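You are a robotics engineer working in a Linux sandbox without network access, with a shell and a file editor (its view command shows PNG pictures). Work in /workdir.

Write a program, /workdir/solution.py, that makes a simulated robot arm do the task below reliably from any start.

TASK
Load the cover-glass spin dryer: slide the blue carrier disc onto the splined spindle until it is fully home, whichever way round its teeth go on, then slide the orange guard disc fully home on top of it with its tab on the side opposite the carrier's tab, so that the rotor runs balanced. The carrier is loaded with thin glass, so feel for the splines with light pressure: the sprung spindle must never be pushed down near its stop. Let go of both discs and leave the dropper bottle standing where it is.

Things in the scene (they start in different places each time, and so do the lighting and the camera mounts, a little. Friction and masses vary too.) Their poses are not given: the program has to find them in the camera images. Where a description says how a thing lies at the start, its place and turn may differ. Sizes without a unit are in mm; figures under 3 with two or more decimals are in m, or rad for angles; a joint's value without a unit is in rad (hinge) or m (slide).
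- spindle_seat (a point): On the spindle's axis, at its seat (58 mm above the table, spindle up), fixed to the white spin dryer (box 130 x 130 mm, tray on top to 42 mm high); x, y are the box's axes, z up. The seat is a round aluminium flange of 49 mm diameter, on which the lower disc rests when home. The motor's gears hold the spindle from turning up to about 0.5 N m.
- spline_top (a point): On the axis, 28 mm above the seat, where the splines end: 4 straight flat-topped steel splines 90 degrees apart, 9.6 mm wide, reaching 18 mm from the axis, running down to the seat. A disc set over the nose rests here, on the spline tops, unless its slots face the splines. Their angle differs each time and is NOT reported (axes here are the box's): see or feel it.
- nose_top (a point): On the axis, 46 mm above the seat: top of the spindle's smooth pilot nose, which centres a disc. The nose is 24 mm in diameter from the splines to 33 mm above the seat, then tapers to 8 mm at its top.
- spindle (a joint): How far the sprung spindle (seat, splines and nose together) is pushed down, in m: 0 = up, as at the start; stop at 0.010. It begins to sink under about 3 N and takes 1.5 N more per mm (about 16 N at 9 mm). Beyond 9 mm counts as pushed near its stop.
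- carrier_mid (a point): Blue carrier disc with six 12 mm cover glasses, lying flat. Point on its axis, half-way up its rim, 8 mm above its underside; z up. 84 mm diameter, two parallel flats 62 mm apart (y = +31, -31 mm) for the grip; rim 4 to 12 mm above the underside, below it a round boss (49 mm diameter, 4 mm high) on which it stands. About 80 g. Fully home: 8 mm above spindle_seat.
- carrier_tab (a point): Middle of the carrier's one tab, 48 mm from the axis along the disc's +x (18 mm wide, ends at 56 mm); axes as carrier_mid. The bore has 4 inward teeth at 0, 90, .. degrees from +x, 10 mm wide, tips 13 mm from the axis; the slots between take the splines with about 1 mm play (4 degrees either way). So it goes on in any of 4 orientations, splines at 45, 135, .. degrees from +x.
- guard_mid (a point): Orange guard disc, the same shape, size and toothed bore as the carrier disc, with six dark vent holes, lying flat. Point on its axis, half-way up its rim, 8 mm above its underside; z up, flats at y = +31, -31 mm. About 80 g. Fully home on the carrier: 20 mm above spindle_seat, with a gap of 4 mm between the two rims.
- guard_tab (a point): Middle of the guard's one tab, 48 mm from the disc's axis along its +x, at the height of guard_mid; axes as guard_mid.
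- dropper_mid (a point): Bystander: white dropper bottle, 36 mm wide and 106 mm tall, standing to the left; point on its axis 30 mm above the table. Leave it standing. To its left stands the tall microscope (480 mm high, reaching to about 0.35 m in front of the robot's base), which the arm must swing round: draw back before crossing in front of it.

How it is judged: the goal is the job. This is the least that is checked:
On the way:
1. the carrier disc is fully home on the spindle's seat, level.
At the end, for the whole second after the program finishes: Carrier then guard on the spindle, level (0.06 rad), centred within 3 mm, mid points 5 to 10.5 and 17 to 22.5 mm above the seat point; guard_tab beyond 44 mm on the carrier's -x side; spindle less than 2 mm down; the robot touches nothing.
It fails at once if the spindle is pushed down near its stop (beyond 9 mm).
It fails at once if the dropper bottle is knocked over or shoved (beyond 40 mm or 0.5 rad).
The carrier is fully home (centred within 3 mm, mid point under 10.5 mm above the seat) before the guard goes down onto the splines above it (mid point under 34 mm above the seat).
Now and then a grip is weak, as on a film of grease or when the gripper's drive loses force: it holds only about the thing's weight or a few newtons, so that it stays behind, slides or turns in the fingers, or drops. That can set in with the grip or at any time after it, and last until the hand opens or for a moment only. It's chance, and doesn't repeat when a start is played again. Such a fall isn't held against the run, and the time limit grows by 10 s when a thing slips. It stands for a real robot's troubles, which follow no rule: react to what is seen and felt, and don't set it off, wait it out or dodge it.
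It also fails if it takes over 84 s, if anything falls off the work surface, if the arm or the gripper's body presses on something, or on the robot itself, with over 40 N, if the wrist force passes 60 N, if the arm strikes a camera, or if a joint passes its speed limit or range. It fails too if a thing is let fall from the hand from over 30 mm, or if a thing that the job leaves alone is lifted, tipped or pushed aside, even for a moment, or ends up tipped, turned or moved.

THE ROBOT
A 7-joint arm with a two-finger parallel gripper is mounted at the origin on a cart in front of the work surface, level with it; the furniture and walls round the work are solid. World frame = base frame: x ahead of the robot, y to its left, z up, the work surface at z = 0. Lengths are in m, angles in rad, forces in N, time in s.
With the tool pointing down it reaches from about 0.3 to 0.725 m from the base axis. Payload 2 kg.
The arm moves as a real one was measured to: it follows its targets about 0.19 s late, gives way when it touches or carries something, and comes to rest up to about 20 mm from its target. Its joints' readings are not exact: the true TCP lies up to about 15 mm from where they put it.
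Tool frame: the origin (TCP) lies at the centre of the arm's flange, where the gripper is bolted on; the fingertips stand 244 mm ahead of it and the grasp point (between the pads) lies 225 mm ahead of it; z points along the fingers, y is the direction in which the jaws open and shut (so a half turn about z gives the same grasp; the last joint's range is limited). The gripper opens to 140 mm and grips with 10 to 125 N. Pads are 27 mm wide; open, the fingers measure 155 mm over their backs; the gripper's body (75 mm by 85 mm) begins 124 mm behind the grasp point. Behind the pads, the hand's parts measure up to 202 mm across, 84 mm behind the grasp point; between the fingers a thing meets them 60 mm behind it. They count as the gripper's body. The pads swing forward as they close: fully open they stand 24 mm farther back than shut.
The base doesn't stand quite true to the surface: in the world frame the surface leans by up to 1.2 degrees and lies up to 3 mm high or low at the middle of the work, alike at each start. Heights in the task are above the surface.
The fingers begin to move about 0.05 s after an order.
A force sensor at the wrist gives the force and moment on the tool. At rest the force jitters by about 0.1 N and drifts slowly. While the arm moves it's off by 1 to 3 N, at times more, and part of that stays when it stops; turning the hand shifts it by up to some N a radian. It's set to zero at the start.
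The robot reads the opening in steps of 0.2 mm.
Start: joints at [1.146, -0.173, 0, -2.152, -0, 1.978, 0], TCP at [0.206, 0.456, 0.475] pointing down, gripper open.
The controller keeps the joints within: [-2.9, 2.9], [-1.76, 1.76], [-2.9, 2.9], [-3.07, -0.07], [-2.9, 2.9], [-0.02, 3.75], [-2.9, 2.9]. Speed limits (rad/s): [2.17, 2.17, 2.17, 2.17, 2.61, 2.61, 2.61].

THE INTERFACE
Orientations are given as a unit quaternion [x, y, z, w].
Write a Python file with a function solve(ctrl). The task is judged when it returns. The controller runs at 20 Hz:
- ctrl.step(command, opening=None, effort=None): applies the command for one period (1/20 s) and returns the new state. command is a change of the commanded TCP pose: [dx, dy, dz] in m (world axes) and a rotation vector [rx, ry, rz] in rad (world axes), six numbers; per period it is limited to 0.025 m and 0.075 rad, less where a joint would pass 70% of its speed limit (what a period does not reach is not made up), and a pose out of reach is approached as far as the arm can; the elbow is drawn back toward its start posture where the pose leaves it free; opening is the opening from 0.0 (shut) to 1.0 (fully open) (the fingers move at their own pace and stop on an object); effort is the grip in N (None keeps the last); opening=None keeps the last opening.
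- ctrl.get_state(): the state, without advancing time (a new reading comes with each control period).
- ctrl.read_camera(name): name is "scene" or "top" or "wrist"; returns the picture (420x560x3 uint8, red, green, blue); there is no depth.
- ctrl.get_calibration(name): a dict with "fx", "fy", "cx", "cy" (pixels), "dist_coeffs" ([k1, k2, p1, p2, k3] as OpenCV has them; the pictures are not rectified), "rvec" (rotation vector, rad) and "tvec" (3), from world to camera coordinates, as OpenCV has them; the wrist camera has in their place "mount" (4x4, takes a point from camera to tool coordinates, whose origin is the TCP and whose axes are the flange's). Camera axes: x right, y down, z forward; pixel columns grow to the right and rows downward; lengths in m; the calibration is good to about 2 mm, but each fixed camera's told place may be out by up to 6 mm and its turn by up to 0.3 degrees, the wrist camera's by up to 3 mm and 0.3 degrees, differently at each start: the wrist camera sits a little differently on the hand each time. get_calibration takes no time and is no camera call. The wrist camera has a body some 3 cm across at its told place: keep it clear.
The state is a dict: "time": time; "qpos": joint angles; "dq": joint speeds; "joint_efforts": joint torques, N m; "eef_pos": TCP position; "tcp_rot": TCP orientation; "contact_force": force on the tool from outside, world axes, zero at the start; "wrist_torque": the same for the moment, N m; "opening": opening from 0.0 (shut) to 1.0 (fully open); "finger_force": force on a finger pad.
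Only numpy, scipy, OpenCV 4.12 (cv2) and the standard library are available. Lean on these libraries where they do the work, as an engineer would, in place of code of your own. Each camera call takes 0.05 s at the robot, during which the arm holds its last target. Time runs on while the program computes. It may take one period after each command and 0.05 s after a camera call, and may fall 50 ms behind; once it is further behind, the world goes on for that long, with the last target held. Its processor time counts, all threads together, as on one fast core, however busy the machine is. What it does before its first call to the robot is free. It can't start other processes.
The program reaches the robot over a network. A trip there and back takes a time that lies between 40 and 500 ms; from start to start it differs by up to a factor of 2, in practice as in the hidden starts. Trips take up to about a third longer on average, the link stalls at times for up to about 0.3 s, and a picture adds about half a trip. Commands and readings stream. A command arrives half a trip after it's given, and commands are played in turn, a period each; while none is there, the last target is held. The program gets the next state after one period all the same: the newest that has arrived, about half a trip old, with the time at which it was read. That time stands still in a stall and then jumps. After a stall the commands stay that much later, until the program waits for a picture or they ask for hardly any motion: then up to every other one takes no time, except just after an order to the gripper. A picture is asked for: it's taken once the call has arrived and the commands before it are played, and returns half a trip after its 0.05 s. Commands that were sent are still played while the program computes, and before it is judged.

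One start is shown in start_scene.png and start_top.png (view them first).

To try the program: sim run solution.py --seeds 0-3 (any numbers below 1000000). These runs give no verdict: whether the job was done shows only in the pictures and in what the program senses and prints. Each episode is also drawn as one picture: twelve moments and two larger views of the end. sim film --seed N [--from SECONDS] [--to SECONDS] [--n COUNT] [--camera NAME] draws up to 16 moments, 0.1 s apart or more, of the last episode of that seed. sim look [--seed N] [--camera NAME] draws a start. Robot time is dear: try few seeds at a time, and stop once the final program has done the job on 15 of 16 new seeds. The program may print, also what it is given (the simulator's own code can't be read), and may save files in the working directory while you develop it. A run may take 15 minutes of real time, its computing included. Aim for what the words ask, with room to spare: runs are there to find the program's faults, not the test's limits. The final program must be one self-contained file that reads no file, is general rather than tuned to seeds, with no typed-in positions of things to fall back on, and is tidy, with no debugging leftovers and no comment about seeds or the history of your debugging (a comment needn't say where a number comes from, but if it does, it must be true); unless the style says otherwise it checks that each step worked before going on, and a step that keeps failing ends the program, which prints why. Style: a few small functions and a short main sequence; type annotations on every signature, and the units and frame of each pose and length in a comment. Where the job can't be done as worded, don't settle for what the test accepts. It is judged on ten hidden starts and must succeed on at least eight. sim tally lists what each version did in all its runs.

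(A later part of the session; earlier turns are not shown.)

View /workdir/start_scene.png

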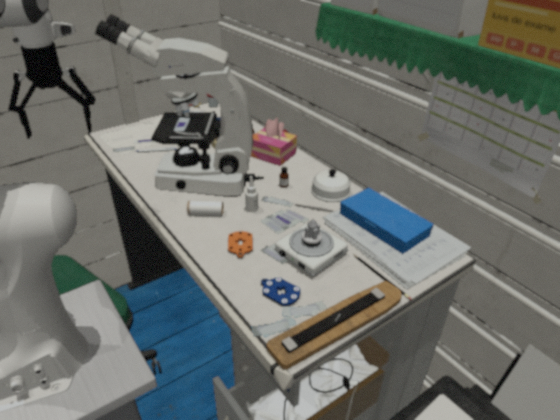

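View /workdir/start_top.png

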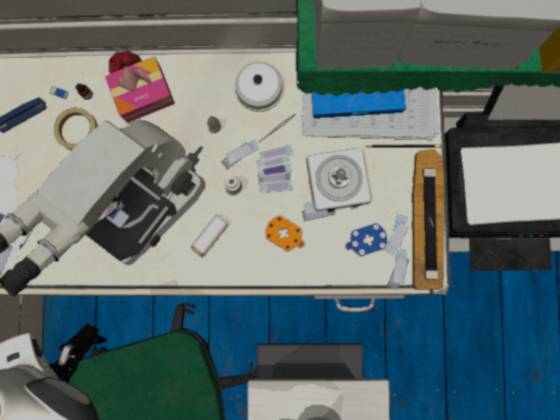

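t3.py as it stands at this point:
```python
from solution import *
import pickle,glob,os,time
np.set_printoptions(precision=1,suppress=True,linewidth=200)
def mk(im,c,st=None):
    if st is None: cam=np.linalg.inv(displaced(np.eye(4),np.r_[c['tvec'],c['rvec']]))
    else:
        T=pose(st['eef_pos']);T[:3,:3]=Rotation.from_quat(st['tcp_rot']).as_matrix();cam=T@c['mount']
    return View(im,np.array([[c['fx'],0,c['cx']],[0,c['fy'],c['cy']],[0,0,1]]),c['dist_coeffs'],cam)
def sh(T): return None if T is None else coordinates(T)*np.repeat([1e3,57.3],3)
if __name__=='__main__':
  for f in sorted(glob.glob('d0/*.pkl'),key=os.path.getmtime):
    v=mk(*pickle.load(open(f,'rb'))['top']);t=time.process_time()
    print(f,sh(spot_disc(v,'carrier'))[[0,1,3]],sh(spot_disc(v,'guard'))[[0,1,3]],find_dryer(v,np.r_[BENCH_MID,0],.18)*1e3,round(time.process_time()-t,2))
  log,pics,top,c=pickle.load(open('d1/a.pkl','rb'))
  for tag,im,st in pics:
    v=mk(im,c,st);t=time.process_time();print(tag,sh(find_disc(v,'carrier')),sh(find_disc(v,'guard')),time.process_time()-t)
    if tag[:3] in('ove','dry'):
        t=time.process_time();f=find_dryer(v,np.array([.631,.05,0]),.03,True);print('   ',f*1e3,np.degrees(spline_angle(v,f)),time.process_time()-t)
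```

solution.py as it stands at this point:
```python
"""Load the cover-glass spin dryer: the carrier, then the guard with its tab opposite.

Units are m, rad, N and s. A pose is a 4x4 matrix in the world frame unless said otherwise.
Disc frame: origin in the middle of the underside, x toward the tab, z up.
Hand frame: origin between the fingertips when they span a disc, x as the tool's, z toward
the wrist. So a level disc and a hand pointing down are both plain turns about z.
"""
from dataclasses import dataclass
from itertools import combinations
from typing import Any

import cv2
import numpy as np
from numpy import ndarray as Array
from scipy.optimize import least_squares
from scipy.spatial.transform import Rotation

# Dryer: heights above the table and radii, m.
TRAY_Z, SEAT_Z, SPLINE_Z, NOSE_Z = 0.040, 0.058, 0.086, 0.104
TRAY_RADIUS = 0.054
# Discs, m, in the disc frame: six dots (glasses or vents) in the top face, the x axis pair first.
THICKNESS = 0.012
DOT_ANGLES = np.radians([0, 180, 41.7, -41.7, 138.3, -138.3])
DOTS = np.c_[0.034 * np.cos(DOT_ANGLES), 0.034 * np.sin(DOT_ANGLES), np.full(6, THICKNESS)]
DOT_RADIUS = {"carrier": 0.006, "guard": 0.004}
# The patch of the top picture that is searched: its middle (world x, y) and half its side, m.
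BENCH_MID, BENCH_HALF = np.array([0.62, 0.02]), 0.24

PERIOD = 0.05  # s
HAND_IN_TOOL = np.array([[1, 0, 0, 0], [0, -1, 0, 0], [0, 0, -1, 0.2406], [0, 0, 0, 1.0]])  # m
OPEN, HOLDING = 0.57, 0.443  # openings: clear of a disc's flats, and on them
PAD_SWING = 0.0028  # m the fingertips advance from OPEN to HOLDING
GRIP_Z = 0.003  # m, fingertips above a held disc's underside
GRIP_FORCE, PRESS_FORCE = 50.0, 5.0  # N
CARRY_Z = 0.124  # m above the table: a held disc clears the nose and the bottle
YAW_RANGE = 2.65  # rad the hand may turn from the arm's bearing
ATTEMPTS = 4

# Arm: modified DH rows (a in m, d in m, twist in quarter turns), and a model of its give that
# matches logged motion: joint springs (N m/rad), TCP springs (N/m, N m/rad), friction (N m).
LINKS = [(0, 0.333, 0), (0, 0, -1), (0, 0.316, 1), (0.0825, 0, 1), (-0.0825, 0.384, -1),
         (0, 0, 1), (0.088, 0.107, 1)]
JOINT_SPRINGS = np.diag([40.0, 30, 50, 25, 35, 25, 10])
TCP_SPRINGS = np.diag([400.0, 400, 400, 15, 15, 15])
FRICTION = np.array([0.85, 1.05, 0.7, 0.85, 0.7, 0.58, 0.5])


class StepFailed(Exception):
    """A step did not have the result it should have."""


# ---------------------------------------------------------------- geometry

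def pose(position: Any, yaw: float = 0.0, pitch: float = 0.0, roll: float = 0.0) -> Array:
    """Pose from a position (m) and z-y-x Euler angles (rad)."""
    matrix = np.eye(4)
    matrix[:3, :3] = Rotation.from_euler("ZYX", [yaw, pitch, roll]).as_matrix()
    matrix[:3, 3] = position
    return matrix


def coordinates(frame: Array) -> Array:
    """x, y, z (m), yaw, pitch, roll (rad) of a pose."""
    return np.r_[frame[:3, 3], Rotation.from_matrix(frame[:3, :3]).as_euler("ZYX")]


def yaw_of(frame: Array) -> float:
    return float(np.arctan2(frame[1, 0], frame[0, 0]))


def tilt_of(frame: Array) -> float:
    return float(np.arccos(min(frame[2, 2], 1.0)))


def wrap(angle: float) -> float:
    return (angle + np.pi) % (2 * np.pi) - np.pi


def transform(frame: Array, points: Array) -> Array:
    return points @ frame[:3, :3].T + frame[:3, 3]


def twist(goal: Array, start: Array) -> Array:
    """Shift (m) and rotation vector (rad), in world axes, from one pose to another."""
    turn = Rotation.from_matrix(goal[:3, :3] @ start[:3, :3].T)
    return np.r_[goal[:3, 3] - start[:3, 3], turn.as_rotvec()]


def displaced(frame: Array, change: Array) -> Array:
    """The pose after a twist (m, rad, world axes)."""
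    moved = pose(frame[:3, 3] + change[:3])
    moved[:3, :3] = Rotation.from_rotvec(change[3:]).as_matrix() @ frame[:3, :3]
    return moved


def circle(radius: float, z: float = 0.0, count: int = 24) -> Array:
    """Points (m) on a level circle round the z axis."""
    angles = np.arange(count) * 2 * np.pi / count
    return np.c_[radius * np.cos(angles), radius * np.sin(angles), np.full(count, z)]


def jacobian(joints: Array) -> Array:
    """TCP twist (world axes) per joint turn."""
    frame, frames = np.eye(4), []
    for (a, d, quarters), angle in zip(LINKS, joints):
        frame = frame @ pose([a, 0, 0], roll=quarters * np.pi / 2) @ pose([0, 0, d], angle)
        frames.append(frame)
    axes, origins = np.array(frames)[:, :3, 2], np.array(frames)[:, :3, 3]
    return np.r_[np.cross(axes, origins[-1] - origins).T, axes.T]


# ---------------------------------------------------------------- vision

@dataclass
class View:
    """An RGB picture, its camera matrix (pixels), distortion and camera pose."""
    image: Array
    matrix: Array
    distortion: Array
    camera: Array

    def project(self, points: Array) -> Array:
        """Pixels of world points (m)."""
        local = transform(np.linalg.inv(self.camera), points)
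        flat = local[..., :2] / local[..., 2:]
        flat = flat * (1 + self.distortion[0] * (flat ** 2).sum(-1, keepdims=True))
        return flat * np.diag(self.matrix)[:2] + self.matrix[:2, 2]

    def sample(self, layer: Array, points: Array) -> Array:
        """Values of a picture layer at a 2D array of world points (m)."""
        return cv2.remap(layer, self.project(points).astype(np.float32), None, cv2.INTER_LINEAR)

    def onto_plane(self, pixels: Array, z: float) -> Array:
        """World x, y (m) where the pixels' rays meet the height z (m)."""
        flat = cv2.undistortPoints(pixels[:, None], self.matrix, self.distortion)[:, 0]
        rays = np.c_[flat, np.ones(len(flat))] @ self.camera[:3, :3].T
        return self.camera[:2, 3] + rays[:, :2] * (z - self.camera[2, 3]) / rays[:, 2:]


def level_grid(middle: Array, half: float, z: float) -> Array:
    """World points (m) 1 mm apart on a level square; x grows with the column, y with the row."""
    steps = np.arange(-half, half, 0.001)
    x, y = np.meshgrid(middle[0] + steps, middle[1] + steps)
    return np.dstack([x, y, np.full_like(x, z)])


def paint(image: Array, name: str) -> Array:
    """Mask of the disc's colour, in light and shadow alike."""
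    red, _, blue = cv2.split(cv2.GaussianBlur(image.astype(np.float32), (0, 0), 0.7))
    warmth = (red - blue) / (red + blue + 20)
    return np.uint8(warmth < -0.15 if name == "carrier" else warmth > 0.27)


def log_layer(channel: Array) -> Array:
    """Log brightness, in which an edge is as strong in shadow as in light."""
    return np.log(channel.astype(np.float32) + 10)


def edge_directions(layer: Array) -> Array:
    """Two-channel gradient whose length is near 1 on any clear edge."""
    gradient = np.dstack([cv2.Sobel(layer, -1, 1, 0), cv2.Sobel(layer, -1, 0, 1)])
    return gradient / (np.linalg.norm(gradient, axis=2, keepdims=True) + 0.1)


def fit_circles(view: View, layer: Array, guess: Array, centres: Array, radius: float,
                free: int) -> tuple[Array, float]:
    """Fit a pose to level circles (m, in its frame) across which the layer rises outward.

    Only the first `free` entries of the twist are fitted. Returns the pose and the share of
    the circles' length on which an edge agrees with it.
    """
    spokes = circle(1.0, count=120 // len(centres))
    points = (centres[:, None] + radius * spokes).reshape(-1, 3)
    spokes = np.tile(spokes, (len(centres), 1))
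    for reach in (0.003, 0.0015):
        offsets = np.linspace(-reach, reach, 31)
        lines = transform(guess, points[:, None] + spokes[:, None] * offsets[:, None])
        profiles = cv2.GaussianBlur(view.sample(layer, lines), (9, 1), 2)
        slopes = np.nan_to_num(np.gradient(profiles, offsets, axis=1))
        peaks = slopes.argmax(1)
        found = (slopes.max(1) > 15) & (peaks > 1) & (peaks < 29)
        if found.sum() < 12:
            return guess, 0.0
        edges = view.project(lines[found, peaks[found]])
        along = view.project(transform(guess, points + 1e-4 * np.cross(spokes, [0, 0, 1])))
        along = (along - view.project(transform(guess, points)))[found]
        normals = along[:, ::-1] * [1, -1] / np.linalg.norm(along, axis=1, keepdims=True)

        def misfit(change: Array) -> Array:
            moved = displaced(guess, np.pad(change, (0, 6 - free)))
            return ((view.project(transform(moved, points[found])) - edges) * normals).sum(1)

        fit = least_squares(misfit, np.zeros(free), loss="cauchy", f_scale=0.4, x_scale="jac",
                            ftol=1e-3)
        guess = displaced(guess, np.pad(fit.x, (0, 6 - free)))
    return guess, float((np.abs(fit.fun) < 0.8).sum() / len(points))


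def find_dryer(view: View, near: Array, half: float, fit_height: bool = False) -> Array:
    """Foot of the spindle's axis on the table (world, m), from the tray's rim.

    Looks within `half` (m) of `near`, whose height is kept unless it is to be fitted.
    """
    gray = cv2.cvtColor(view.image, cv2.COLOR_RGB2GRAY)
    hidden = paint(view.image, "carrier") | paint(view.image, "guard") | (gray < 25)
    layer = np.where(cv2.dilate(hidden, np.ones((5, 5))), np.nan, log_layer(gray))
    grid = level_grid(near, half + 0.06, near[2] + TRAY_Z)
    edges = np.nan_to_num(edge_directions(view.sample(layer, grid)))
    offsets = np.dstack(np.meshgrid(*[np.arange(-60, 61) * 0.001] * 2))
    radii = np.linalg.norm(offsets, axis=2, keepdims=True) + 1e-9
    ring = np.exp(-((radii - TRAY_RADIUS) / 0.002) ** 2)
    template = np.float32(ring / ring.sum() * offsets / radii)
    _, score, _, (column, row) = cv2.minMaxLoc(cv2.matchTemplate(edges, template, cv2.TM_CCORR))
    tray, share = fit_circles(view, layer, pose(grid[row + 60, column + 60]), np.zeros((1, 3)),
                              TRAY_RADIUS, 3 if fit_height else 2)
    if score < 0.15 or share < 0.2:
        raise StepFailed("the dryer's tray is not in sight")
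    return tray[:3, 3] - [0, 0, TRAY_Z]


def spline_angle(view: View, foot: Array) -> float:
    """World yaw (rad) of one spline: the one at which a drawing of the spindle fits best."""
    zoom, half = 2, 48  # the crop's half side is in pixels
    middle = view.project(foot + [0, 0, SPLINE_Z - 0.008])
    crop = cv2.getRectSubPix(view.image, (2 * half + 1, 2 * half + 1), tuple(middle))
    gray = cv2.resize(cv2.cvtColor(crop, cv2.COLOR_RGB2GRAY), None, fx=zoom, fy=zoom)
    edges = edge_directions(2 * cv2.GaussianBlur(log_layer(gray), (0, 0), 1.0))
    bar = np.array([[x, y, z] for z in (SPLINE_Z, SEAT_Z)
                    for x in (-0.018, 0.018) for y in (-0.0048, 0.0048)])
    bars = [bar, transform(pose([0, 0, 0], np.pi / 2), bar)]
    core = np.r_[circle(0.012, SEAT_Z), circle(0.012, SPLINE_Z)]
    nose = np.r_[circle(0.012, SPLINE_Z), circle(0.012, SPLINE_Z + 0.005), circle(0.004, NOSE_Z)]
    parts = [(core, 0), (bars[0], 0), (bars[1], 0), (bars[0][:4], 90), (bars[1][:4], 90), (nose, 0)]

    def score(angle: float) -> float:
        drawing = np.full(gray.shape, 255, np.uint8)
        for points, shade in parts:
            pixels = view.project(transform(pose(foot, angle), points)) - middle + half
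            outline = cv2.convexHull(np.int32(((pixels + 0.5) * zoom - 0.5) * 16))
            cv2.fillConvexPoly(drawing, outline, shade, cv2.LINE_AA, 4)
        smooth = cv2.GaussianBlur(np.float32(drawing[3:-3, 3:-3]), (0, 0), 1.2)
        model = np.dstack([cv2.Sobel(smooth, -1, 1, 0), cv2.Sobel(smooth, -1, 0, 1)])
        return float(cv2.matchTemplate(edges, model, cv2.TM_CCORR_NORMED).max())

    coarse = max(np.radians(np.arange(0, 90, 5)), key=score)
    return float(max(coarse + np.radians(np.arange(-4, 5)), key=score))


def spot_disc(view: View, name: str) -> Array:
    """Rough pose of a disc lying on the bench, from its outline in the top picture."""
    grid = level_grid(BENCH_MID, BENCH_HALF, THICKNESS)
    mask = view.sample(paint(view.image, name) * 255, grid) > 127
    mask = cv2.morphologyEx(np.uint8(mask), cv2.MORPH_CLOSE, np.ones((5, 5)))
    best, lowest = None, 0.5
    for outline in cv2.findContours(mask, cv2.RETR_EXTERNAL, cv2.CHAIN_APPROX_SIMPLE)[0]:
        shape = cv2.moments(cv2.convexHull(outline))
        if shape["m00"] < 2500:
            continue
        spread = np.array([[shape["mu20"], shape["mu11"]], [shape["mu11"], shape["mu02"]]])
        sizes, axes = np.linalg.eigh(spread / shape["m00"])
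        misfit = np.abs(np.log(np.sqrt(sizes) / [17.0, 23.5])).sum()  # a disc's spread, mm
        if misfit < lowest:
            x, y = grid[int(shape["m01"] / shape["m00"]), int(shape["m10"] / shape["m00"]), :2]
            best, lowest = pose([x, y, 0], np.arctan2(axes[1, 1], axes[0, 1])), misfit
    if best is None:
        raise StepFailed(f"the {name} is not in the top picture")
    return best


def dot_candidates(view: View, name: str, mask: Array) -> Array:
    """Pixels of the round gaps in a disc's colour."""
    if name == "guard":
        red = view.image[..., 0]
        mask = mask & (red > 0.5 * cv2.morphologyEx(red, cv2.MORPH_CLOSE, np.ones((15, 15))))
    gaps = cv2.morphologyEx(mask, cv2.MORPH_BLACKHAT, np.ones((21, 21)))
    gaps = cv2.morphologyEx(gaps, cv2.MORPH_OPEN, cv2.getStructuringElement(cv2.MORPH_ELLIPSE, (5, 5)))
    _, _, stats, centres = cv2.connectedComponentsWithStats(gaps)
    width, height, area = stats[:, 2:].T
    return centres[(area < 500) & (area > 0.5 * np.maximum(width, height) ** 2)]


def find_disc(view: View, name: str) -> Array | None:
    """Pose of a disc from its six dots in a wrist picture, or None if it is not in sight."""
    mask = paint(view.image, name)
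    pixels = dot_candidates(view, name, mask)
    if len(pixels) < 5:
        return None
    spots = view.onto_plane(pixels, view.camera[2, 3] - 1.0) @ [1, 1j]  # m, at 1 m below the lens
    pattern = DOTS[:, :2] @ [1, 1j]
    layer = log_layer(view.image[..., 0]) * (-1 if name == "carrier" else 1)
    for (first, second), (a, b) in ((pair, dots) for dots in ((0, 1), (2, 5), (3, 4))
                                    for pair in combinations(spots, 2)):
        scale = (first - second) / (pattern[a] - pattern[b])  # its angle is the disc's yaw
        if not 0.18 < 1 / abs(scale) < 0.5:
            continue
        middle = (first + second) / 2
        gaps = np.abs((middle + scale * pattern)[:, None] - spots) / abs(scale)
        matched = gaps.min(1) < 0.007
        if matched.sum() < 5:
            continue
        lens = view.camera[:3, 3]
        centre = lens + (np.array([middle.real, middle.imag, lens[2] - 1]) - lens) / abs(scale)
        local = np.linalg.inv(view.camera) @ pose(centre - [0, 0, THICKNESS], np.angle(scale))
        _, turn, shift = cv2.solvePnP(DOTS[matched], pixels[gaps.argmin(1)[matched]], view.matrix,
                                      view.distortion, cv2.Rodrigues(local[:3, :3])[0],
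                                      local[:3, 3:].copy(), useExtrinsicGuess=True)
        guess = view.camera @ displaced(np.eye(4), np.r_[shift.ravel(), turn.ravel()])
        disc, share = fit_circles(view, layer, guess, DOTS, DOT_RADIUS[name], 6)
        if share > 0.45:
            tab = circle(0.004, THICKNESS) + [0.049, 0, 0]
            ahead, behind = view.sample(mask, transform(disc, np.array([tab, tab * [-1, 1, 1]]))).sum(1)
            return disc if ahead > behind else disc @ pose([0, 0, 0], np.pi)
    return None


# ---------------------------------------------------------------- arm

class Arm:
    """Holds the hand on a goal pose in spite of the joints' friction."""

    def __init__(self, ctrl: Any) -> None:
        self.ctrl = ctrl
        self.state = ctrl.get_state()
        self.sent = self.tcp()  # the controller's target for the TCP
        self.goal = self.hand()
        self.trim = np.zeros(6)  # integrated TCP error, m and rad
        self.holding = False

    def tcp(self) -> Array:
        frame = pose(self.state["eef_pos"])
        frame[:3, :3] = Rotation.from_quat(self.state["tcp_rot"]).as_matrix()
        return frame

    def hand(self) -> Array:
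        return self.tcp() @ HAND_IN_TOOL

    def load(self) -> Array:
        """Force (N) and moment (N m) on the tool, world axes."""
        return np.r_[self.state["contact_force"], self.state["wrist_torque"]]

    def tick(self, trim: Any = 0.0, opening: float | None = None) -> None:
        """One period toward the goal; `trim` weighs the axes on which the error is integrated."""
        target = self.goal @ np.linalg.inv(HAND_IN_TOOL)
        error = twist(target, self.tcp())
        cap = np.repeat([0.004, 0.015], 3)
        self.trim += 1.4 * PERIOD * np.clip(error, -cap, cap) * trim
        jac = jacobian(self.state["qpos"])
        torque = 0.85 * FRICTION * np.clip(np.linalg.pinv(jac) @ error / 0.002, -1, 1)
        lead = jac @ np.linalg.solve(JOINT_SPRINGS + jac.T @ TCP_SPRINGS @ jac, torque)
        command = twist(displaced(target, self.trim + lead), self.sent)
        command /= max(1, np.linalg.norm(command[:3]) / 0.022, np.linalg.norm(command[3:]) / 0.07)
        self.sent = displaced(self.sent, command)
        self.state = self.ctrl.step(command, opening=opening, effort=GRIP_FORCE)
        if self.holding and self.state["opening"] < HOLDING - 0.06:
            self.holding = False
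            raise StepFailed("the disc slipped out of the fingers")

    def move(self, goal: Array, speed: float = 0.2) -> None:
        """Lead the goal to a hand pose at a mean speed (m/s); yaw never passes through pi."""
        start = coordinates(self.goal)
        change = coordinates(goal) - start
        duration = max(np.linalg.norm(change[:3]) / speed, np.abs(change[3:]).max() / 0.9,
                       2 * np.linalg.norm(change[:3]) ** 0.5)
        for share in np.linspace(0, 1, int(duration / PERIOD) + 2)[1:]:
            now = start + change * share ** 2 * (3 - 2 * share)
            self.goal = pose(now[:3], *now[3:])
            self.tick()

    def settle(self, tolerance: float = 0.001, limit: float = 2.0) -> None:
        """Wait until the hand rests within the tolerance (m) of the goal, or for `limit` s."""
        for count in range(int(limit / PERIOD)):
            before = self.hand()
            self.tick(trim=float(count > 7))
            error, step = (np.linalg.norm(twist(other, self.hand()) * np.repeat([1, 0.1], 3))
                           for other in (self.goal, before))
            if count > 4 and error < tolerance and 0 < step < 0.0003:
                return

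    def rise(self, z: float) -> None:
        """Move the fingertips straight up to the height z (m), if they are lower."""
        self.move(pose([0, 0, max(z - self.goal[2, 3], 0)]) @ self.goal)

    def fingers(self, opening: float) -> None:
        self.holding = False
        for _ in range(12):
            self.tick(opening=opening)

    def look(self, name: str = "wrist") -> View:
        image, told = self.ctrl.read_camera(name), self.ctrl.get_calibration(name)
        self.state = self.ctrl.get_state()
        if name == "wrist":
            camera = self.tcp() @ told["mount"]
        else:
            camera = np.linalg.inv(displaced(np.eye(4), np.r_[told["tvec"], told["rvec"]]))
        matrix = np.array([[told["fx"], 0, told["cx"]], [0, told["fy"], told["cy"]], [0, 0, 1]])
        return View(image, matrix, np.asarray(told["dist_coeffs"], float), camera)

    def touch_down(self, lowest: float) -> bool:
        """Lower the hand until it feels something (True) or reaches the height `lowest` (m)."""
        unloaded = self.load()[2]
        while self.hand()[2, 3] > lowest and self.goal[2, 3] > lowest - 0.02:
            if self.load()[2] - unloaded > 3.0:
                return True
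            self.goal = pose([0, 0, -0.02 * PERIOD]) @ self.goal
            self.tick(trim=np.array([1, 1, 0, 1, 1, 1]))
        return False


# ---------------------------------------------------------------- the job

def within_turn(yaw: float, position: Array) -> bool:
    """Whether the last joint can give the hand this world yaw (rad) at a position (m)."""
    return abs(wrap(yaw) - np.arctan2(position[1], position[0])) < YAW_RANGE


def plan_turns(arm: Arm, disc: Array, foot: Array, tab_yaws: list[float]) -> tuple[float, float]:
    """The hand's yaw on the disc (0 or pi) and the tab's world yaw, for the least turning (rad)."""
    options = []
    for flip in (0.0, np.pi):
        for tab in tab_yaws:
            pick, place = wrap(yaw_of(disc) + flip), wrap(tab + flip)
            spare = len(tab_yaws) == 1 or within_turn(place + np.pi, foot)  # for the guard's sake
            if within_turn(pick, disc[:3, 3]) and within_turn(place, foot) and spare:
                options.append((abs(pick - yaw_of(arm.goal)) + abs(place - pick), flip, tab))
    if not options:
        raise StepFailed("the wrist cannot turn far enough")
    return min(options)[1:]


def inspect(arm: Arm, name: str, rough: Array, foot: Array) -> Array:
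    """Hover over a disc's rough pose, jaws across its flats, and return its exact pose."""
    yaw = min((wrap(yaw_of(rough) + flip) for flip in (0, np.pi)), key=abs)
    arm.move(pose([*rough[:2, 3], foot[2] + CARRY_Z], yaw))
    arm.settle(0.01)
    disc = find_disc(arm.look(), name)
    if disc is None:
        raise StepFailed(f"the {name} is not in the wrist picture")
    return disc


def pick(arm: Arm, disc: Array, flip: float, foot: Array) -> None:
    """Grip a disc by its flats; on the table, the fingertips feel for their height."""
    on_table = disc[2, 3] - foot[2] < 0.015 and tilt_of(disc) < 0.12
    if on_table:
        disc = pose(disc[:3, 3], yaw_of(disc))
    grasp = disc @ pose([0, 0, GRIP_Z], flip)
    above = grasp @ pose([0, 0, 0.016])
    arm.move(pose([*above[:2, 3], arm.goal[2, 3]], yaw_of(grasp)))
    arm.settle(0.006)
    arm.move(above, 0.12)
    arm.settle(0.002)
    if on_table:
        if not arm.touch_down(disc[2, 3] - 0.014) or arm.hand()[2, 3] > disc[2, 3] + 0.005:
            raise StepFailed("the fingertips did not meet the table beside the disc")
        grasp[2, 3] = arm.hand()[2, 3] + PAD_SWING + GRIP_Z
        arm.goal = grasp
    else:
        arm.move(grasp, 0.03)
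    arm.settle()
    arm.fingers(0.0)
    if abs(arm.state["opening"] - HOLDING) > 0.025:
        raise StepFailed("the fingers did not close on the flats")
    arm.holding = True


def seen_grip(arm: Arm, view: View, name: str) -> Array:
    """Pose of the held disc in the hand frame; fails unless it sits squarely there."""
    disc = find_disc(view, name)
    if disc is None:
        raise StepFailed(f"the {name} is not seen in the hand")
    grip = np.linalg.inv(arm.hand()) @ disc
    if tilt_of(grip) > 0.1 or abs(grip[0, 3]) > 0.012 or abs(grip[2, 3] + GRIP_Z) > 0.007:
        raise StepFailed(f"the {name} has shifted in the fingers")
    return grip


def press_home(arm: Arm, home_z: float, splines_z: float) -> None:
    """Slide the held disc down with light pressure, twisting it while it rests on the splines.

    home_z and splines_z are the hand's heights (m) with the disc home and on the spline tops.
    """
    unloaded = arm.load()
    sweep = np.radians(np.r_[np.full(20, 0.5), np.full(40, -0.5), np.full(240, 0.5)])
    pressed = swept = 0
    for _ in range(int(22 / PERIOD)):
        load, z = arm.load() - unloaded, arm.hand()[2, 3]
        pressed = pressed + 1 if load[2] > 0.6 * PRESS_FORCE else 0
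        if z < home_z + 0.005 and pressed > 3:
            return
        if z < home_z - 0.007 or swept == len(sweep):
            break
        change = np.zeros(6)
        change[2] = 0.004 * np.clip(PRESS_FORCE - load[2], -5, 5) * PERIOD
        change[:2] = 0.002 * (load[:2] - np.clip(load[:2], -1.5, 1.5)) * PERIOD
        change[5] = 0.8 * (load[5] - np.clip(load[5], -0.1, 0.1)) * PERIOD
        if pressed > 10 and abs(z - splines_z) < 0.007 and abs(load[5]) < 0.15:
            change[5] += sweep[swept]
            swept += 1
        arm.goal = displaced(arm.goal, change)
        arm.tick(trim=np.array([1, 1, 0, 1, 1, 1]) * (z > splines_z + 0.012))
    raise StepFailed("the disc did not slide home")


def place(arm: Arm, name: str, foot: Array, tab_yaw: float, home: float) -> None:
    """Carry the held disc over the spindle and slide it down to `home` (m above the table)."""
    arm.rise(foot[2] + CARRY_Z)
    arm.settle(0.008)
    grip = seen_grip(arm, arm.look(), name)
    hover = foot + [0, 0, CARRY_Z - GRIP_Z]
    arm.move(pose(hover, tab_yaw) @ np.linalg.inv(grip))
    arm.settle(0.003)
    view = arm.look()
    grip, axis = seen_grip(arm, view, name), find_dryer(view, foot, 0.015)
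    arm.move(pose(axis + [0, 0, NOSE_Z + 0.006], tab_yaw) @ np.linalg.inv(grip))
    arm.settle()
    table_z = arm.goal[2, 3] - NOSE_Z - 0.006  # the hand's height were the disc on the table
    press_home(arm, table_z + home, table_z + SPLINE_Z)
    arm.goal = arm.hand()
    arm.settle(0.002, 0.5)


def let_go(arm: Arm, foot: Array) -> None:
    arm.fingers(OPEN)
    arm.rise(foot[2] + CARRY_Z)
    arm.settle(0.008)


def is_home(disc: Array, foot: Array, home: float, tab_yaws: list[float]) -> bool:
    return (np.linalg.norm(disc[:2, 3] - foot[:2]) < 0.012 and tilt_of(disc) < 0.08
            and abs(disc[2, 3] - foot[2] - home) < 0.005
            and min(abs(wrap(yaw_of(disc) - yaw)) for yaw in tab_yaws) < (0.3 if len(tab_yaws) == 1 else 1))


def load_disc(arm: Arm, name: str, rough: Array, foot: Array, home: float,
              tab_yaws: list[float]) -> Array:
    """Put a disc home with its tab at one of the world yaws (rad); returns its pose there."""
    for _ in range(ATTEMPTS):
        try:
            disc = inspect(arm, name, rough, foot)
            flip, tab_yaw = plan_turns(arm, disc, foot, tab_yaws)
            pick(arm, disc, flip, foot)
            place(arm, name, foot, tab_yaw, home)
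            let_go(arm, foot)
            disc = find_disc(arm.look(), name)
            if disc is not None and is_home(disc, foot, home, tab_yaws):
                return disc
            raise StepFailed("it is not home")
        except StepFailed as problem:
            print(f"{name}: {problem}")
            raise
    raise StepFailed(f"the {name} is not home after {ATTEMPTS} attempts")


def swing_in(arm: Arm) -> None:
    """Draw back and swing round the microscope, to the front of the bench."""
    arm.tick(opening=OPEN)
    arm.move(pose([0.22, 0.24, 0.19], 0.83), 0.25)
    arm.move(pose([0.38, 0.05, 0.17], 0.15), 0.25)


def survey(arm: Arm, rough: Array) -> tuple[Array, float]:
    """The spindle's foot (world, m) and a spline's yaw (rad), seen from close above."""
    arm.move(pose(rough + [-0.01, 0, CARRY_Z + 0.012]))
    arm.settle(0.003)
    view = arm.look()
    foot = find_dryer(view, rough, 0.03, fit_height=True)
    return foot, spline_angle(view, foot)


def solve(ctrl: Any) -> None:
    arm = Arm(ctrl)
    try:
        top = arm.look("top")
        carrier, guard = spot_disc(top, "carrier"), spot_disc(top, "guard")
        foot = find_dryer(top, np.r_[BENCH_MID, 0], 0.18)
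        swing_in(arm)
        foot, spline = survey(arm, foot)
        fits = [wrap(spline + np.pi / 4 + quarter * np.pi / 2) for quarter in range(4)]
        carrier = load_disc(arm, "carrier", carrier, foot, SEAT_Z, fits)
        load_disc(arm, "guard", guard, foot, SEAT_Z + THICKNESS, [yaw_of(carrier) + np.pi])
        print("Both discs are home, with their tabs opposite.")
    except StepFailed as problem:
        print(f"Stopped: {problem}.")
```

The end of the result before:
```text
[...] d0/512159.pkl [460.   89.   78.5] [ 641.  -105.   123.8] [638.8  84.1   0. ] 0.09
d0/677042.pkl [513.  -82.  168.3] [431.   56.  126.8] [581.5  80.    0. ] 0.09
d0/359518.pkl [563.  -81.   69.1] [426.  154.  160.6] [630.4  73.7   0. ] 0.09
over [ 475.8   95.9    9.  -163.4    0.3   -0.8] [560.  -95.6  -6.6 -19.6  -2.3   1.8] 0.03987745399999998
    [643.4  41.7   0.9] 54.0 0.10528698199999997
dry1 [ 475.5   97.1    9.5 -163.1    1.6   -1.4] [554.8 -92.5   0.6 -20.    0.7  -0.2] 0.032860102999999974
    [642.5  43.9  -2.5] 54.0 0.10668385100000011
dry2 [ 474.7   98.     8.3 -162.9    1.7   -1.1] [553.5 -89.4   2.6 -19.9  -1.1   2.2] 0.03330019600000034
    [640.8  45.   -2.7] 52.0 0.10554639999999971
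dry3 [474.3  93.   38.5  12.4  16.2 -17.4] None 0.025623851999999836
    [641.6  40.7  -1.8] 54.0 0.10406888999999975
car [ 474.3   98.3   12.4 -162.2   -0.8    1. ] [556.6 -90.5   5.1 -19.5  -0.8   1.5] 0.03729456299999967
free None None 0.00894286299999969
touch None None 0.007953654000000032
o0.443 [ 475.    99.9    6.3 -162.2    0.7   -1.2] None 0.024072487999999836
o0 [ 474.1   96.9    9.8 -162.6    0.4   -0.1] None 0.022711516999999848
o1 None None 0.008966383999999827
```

```bash
cd /workdir; cat > ed.py <<'E'
import re
s=open('solution.py').read()
def sub(a,b):
    global s
    assert s.count(a)==1,(s.count(a),a); s=s.replace(a,b)
def func(name,new):
    global s
    m=re.search(r'^def '+name+r'\(.*?(?=^(def |class |# ---|@)|\Z)',s,re.S|re.M); s=s[:m.start()]+(new.strip('\n')+'\n\n\n' if new else '')+s[m.end():]
def save(): open('solution.py','w').write(s.rstrip('\n')+'\n')
E
cat > e1.py <<'E'
from ed import *
sub('np.array([0.62, 0.02]), 0.24','''np.array([0.56, 0.02]), 0.26
# The wall shelf overhangs the bench beyond and to the right of this corner (world x, y, m).
SHELF_CORNER, WRIST_RADIUS = np.array([0.675, 0.037]), 0.056''')
sub('''    Only the first `free` entries of the twist are fitted. Returns the pose and the share of
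    the circles' length on which an edge agrees with it.''','''    Fitted are the first `free` of: the six entries of the twist, then the radius. Returns the
    pose and the share of the circles' length on which an edge agrees with it.''')
sub('''            moved = displaced(guess, np.pad(change, (0, 6 - free)))
            return ((view.project(transform(moved, points[found])) - edges) * normals).sum(1)
''','''            change = np.pad(change, (0, 7 - free))
            rims = transform(displaced(guess, change[:6]), (points + change[6] * spokes)[found])
            return ((view.project(rims) - edges) * normals).sum(1)
''')
sub("np.pad(fit.x, (0, 6 - free)))","np.pad(fit.x, (0, 7 - free))[:6])")
sub("DOT_RADIUS[name], 6)","DOT_RADIUS[name], 7)")
sub("share > 0.45","share > 0.65")
func('spot_disc','''
def spot_disc(view: View, name: str) -> Array:
    """Rough pose of a disc on the bench, from its outline in the top picture."""
    grid = level_grid(BENCH_MID, BENCH_HALF, THICKNESS)[::2, ::2]
    mask = view.sample(np.float32(paint(view.image, name)), grid)
    half = 30  # cells of 2 mm
    cells = level_grid(np.zeros(2), 0.002 * half + 0.0005, 0)[::2, ::2]
    matches = []
    for yaw in np.radians(np.arange(0, 360, 10)):
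        x, y, _ = cv2.split(transform(pose([0, 0, 0], -yaw), cells))
        body = (np.hypot(x, y) < 0.042) & (np.abs(y) < 0.031) & (np.hypot(x, y) > 0.01)
        outline = np.float32(body | (np.hypot(x - 0.047, y) < 0.009))
        scores = cv2.matchTemplate(mask, outline - outline.mean(), cv2.TM_CCORR)
        _, score, _, (column, row) = cv2.minMaxLoc(scores / outline.var() / outline.size)
        matches.append((score, *grid[row + half, column + half, :2], yaw))
    score, x, y, yaw = max(matches)
    if score < 0.55:
        raise StepFailed(f"the {name} is not in the top picture")
    return pose([x, y, 0], yaw)
''')
sub('''# ---------------------------------------------------------------- vision''','''def clear_of_shelf(hand: Array) -> Array:
    """The hand pose, leaned about the fingertips if the wrist would else reach the shelf."""
    x, y, z = hand[:3, 3]
    away = np.array([min(x - SHELF_CORNER[0], -1e-3), max(y - SHELF_CORNER[1], 0), 0])
    gap = np.linalg.norm(away)
    lean = max(WRIST_RADIUS - gap, 0) / 0.4 * np.clip((z - 0.04) / 0.04, 0, 1)  # 0.4 m of lever
    return displaced(hand, np.r_[0, 0, 0, np.cross([0, 0, lean], away / gap)])


# ---------------------------------------------------------------- vision''')
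sub("target = self.goal @ np","target = clear_of_shelf(self.goal) @ np")
sub("for other in (self.goal, before)","for other in (clear_of_shelf(self.goal), before)")
sub('''    arm.goal = arm.hand()
''','''    arm.goal = pose(arm.hand()[:3, 3], yaw_of(arm.hand()), *coordinates(arm.goal)[4:])
''')
sub("abs(disc[2, 3] - foot[2] - home) < 0.005","abs(disc[2, 3] - foot[2] - home) < 0.009")
save()
E
python3 e1.py; sed -i 's/\.18)/.2)/' t3.py; sed -i 's/np.r_\[BENCH_MID, 0\], 0.18/np.r_[BENCH_MID, 0], 0.2/' solution.py; sed 's/    if score < 0.55:/    print(round(score,2),end=" ")\n&/' solution.py > s2.py; sed 's/from solution/from s2/' t3.py | python3 -
```

```text
0.67 0.9 d0/802921.pkl [438.  68. 110.] [ 464. -154. -120.] [612.6  43.3   0. ] 0.17
0.68 0.94 d0/787204.pkl [410. -92.  60.] [400. 174.  70.] [592.2 113.9   0. ] 0.15
0.7 0.94 d0/841851.pkl [ 466.  102. -160.] [546. -82. -20.] [632.4  50.6   0. ] 0.15
0.71 0.94 d0/904784.pkl [ 548.  -40. -170.] [440. 130.  10.] [608.  148.4   0. ] 0.16
0.72 0.9 d0/822858.pkl [428. 108. 110.] [ 516. -102.   40.] [631.3  71.4   0. ] 0.16
0.69 0.84 d0/506203.pkl [500. -74. -10.] [494.  66.  80.] [626.5  55.2   0. ] 0.16
0.72 0.89 d0/812063.pkl [528. -38. 120.] [ 460. -138. -150.] [574.9 100.7   0. ] 0.16
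0.69 0.9 d0/571644.pkl [488. -36. 150.] [418. 128. -90.] [630.7 102.    0. ] 0.17
0.62 0.91 d0/683591.pkl [442. 112.  90.] [ 472.  -34. -160.] [602.7 102.4   0. ] 0.16
0.7 0.91 d0/780881.pkl [442. 108.  70.] [ 462. -120. -130.] [596.8  -6.9   0. ] 0.17
0.71 0.92 d0/842975.pkl [ 584. -132.  110.] [484. 144. 150.] [642.7  54.5   0. ] 0.16
0.71 0.93 d0/698557.pkl [462. 126. 170.] [ 536. -150.  -60.] [592.1  56.3   0. ] 0.16
0.69 0.89 d0/535476.pkl [512. -66.  70.] [464. 106. -70.] [615.3 155.1   0. ] 0.15
0.71 0.94 d0/919356.pkl [ 614. -116.   70.] [484. -12. 110.] [633.   65.2   0. ] 0.15
0.65 0.91 d0/924962.pkl [544.  14.  50.] [ 478. -124. -120.] [672.5 134.1   0. ] 0.15
0.67 0.87 d0/852693.pkl [428. 118.  50.] [ 622. -108.  140.] [624.8 104.4   0. ] 0.16
0.72 0.9 d0/756512.pkl [ 500. -146.   30.] [ 396.  156. -110.] [550.6  49.7   0. ] 0.15
0.6 0.92 d0/885399.pkl [ 434. -134.   90.] [ 392.  190. -110.] [557.7  11.5   0. ] 0.15
0.68 0.92 d0/927954.pkl [580. -34. 180.] [ 484.  112. -130.] [622.7  92.3   0. ] 0.15
0.67 0.9 d0/843113.pkl [472. -58.  70.] [ 452.  126. -120.] [625.4 111.    0. ] 0.16
0.59 0.92 d0/610605.pkl [ 528. -150.   30.] [426. -46. -30.] [588.3   4.5   0. ] 0.15
0.66 0.92 d0/512159.pkl [460.  86.  80.] [ 640. -102.  -60.] [638.8  84.1   0. ] 0.15
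0.72 0.89 d0/677042.pkl [516. -82. 170.] [428.  58. -50.] [581.5  80.    0. ] 0.15
0.72 0.94 d0/359518.pkl [562. -84.  70.] [430. 152. 160.] [630.4  73.7   0. ] 0.15
over [ 476.7   96.8    3.4 -163.     0.4    0.5] [555.6 -91.5   6.2 -19.7  -0.4   0.8] 0.038592224000000286
    [643.4  41.7   0.9] 54.0 0.10128592800000025
dry1 [ 474.8   98.2    4.4 -163.     1.2    0. ] [554.2 -90.1   6.5 -19.8   0.1  -0.3] 0.034386843000000056
    [642.5  43.9  -2.5] 54.0 0.10327101000000027
dry2 [ 473.5   99.7    3.9 -163.     1.5    0.4] [553.3 -89.2   5.5 -19.7  -0.9  -0.5] 0.03681034400000005
    [640.8  45.   -2.7] 52.0 0.1032522199999999
dry3 [473.5  93.2  34.   12.7  18.5 -15.3] None 0.02696497099999995
    [641.6  40.7  -1.8] 54.0 0.10529375000000041
car [ 475.8   99.     6.8 -162.9    0.4    0.4] [555.5 -88.8   8.1 -19.6  -0.4   0.4] 0.03433530199999968
free None None 0.008349725000000419
touch None None 0.007884170999999718
o0.443 [ 476.1  100.2    5.7 -162.6    0.7    0.1] None 0.02401412000000036
o0 [ 476.   100.1    5.9 -162.5    0.6    0. ] None 0.02673979099999979
o1 None None 0.00776502299999926
```

```bash
cd /workdir; cat > e2.py <<'E'
from ed import *
sub('score < 0.55','score < 0.45')
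sub('TRAY_RADIUS = 0.054','TRAY_RADIUS = 0.0527')
func('find_disc','''
def dot_matches(view: View, pixels: Array) -> Iterator[tuple[Array, Array]]:
    """Pairs of disc dots (m) and their pixels, for each way that at least five dots fit."""
    spots = view.onto_plane(pixels, view.camera[2, 3] - 1.0) @ [1, 1j]  # m, at 1 m below the lens
    pattern = DOTS[:, :2] @ [1, 1j]
    for (first, second), end in product(combinations(spots, 2), pattern[:3]):
        scale = (first - second) / (2 * end)  # its angle is the disc's yaw, its size 1 / depth
        if 0.18 < 1 / abs(scale) < 0.5:
            gaps = np.abs(((first + second) / 2 + scale * pattern)[:, None] - spots) / abs(scale)
            matched = gaps.min(1) < 0.007
            if matched.sum() >= 5:
                yield DOTS[matched], pixels[gaps.argmin(1)[matched]]


def find_disc(view: View, name: str) -> Array | None:
    """Pose of a disc from its six dots in a wrist picture, or None if it is not in sight."""
    mask = paint(view.image, name)
    pixels = dot_candidates(view, name, mask)
    if len(pixels) < 5:
        return None
    layer = log_layer(view.image[..., 0]) * (-1 if name == "carrier" else 1)
    for dots, seen in dot_matches(view, pixels):
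        _, turns, shifts, _ = cv2.solvePnPGeneric(dots - [0, 0, THICKNESS], seen, view.matrix,
                                                  view.distortion, flags=cv2.SOLVEPNP_IPPE)
        guesses = [view.camera @ from_vectors(shift, turn) @ pose([0, 0, -THICKNESS])
                   for turn, shift in zip(turns, shifts)]
        fits = [fit_circles(view, layer, guess, DOTS, DOT_RADIUS[name], 7) for guess in guesses]
        disc, share = max(fits, key=lambda fit: fit[1] - 0.3 * tilt_of(fit[0]), default=(None, 0))
        if share > 0.65:
            tab = circle(0.004, THICKNESS) + [0.049, 0, 0]
            ends = view.sample(mask, transform(disc, np.array([tab, tab * [-1, 1, 1]]))).sum(1)
            return disc if ends[0] > ends[1] else disc @ pose([0, 0, 0], np.pi)
    return None
''')
sub('the x axis pair first','three at each end')
sub('[0, 180, 41.7, -41.7, 138.3, -138.3]','[0, 41.7, -41.7, 180, 138.3, -138.3]')
sub('import combinations','import combinations, product')
sub('import Any','import Any, Iterator')
sub('def circle(','''def from_vectors(shift: Array, turn: Array) -> Array:
    """Pose from OpenCV's translation (m) and rotation vector (rad)."""
    return displaced(np.eye(4), np.r_[np.ravel(shift), np.ravel(turn)])


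def circle(''')
sub('displaced(np.eye(4), np.r_[told["tvec"], told["rvec"]])','from_vectors(told["tvec"], told["rvec"])')
func('load_disc','''
def recover(arm: Arm, name: str, spot: Array, foot: Array) -> Array:
    """Empty the hand, at the free spot (world, m) if the disc is still in it, and find the disc."""
    if arm.holding:
        arm.holding = False  # from here on a slip needs no answer
        arm.rise(foot[2] + CARRY_Z)
        arm.settle(0.008)
        disc = find_disc(arm.look(), name)
        if disc is None or np.linalg.norm(disc[:3, 3] - arm.hand()[:3, 3]) < 0.045:
            arm.move(pose([*spot[:2, 3], arm.goal[2, 3]], yaw_of(spot)))
            arm.move(pose(spot[:3, 3] + [0, 0, 0.04], yaw_of(spot)), 0.1)
            arm.settle(0.003)
            arm.touch_down(spot[2, 3] - 0.01)
    let_go(arm, foot)
    disc = find_disc(arm.look(), name)
    if disc is None:
        arm.move(pose([0.32, 0.0, foot[2] + CARRY_Z + 0.02]))  # out of the top camera's way
        arm.settle(0.01)
        disc = inspect(arm, name, spot_disc(arm.look("top"), name), foot)
    return disc


def load_disc(arm: Arm, name: str, rough: Array, foot: Array, home: float,
              tab_yaws: list[float]) -> Array:
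    """Put a disc home with its tab at one of the world yaws (rad); returns its pose there."""
    disc = inspect(arm, name, rough, foot)
    spot = pose(disc[:3, 3], yaw_of(arm.goal))
    for _ in range(ATTEMPTS):
        try:
            flip, tab_yaw = plan_turns(arm, disc, foot, tab_yaws)
            pick(arm, disc, flip, foot)
            place(arm, name, foot, tab_yaw, home)
        except StepFailed as problem:
            print(f"{name}: {problem}")
        disc = recover(arm, name, spot, foot)
        if is_home(disc, foot, home, tab_yaws):
            return disc
        if np.linalg.norm(disc[:2, 3] - foot[:2]) > 0.03:
            disc = inspect(arm, name, disc, foot)
    raise StepFailed(f"the {name} is not home after {ATTEMPTS} attempts")
''')
sub('''    arm.settle(0.002, 0.5)
''','''    arm.settle(0.002, 0.5)
    arm.holding = False
''')
save()
E
python3 e2.py; python3 t3.py | tail -14
cat > wrap.py <<'E'

import pickle as _pk, functools as _ft
_solve=solve
def solve(ctrl):
    np.set_printoptions(precision=1,suppress=True,linewidth=200)
    L=[];V=[];G=globals();tag=['']
    t0=Arm.tick;l0=Arm.look;A=[]
    def tick(s,*a,**k):
        A[:]=[s]
        try: t0(s,*a,**k)
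        finally: L.append((tag[0],s.goal.copy(),s.state,s.trim.copy()))
    def look(s,n='wrist'):
        v=l0(s,n);V.append((tag[0],s.state['time'],v.image,v.matrix,v.distortion,v.camera,s.hand()));return v
    Arm.tick=tick;Arm.look=look
    def fmt(r):
        if isinstance(r,np.ndarray): return coordinates(r)*np.repeat([1e3,57.3],3) if r.ndim==2 else r*1e3
        if isinstance(r,float): return round(r*57.3,1)
        if isinstance(r,tuple): return ' '.join(str(fmt(x)) for x in r)
        return r
    def w(n,say):
        f=G[n]
        def g(*a,**k):
            old=tag[0];tag[0]=n
            try: r=f(*a,**k)
            finally: tag[0]=old
            if say and A:
                x=''
                if n=='press_home': x=f'dz {(A[0].hand()[2,3]-a[1])*1e3:.1f} hand {fmt(A[0].hand())} maxF {max(l[2]["contact_force"][2] for l in L[-200:] if l[0]==n):.1f} n {sum(l[0]==n for l in L[-200:])}'
                if n=='pick': x=fmt(A[0].hand())
                print(f'{A[0].state["time"]:.1f}',n,'' if r is None else fmt(r),x)
            return r
        G[n]=g
    for n in 'survey inspect plan_turns pick seen_grip find_dryer press_home recover'.split():
        if n in G: w(n,True)
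    for n in 'place let_go swing_in'.split(): w(n,False)
    k=int(abs(ctrl.get_calibration('top')['tvec'][0])*1e7);print('id',k)
    try: _solve(ctrl)
    finally: _pk.dump((L,V),open(f'/workdir/d2/{k}.pkl','wb'))
E
mkdir -p d2; cat > go.sh <<'E'
cd /workdir; cat solution.py wrap.py > dev.py; sim run dev.py --seeds $1
E
sh go.sh 0
```

```text
over [ 476.7   96.8    3.7 -163.     0.2    0.4] [555.4 -91.4   6.8 -19.8  -0.1   0.6] 0.07559837700000038
    [652.8  43.7  -0.8] 53.0 0.1071051909999996
dry1 [ 474.9   98.2    4.4 -163.1    1.5   -0. ] [554.1 -90.    6.8 -19.8   0.3  -0.3] 0.06705917399999972
    [646.9  47.7  -2.7] 67.0 0.10158178899999992
dry2 [ 473.5   99.6    3.9 -162.9    1.2    0.5] [553.3 -89.3   5.3 -19.7  -0.9  -0.5] 0.06959962800000064
    [638.6  43.7   4.6] 51.0 0.10561336099999963
dry3 [ 474.6   95.6    5.2 -163.1    2.1   -0.3] None 0.08509570399999955
    [647.8  36.7  -0.6] 54.0 0.10451633000000005
car [ 475.7   98.9    7.1 -162.9   -0.5    0.7] [555.5 -88.8   8.2 -19.6  -0.4   0.4] 0.07952547300000035
free None None 0.00861540000000005
touch None None 0.008257063999999481
o0.443 [ 476.1  100.2    5.7 -162.6    0.7    0.2] None 0.045532066000000704
o0 [ 476.   100.1    5.9 -162.5    0.6    0. ] None 0.04257745600000007
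o1 None None 0.007622955000000431
seed 0: stopped at 84.00 s: out of time (84.0 s, 0.4 s of it while the program computed)
  peaks (forces smoothed over 0.04 s; joint_speed as a share of its limit): {'wrist_N': 13.17, 'joint_speed': 0.59}
  printed:
    id 841851
    5.2 find_dryer [639.2  41.9   2.4] 
    5.2 survey [639.2  41.9   2.4] 51.0 
    7.2 inspect [ 476.8   98.6    5.6 -162.8    0.1   -0.2] 
    7.2 plan_turns 180.0 -84.0 
    12.9 pick  [477.   99.2  14.1  17.2   0.    0.1]
    14.7 seen_grip [  -1.5    0.7   -5.8 -179.9    0.2   -0.3] 
    17.7 seen_grip [  -1.3    0.8   -5.9 -179.9    0.5   -0.2] 
    17.7 find_dryer [638.   44.3   2.4] 
    carrier: the disc did not slide home
    56.5 recover [ 450.6   87.5    6.1 -157.2    0.1    0.9] 
    59.1 inspect [ 451.    87.1    7.1 -157.1   -0.1    0.1] 
    59.1 plan_turns 180.0 -84.0 
    66.8 pick  [451.3  87.   14.5  22.9  -0.   -0. ]
    69.1 seen_grip [  -1.1    0.7   -5.1 -179.9    0.3   -0. ] 
    72.7 seen_grip [  -0.9    0.9   -5.5 -179.8    0.6   -0.1] 
    72.7 find_dryer [636.4  43.7   2.4] 
seed 0 drawn, picture: /workdir/pics/film_27_0.png
1 run
```

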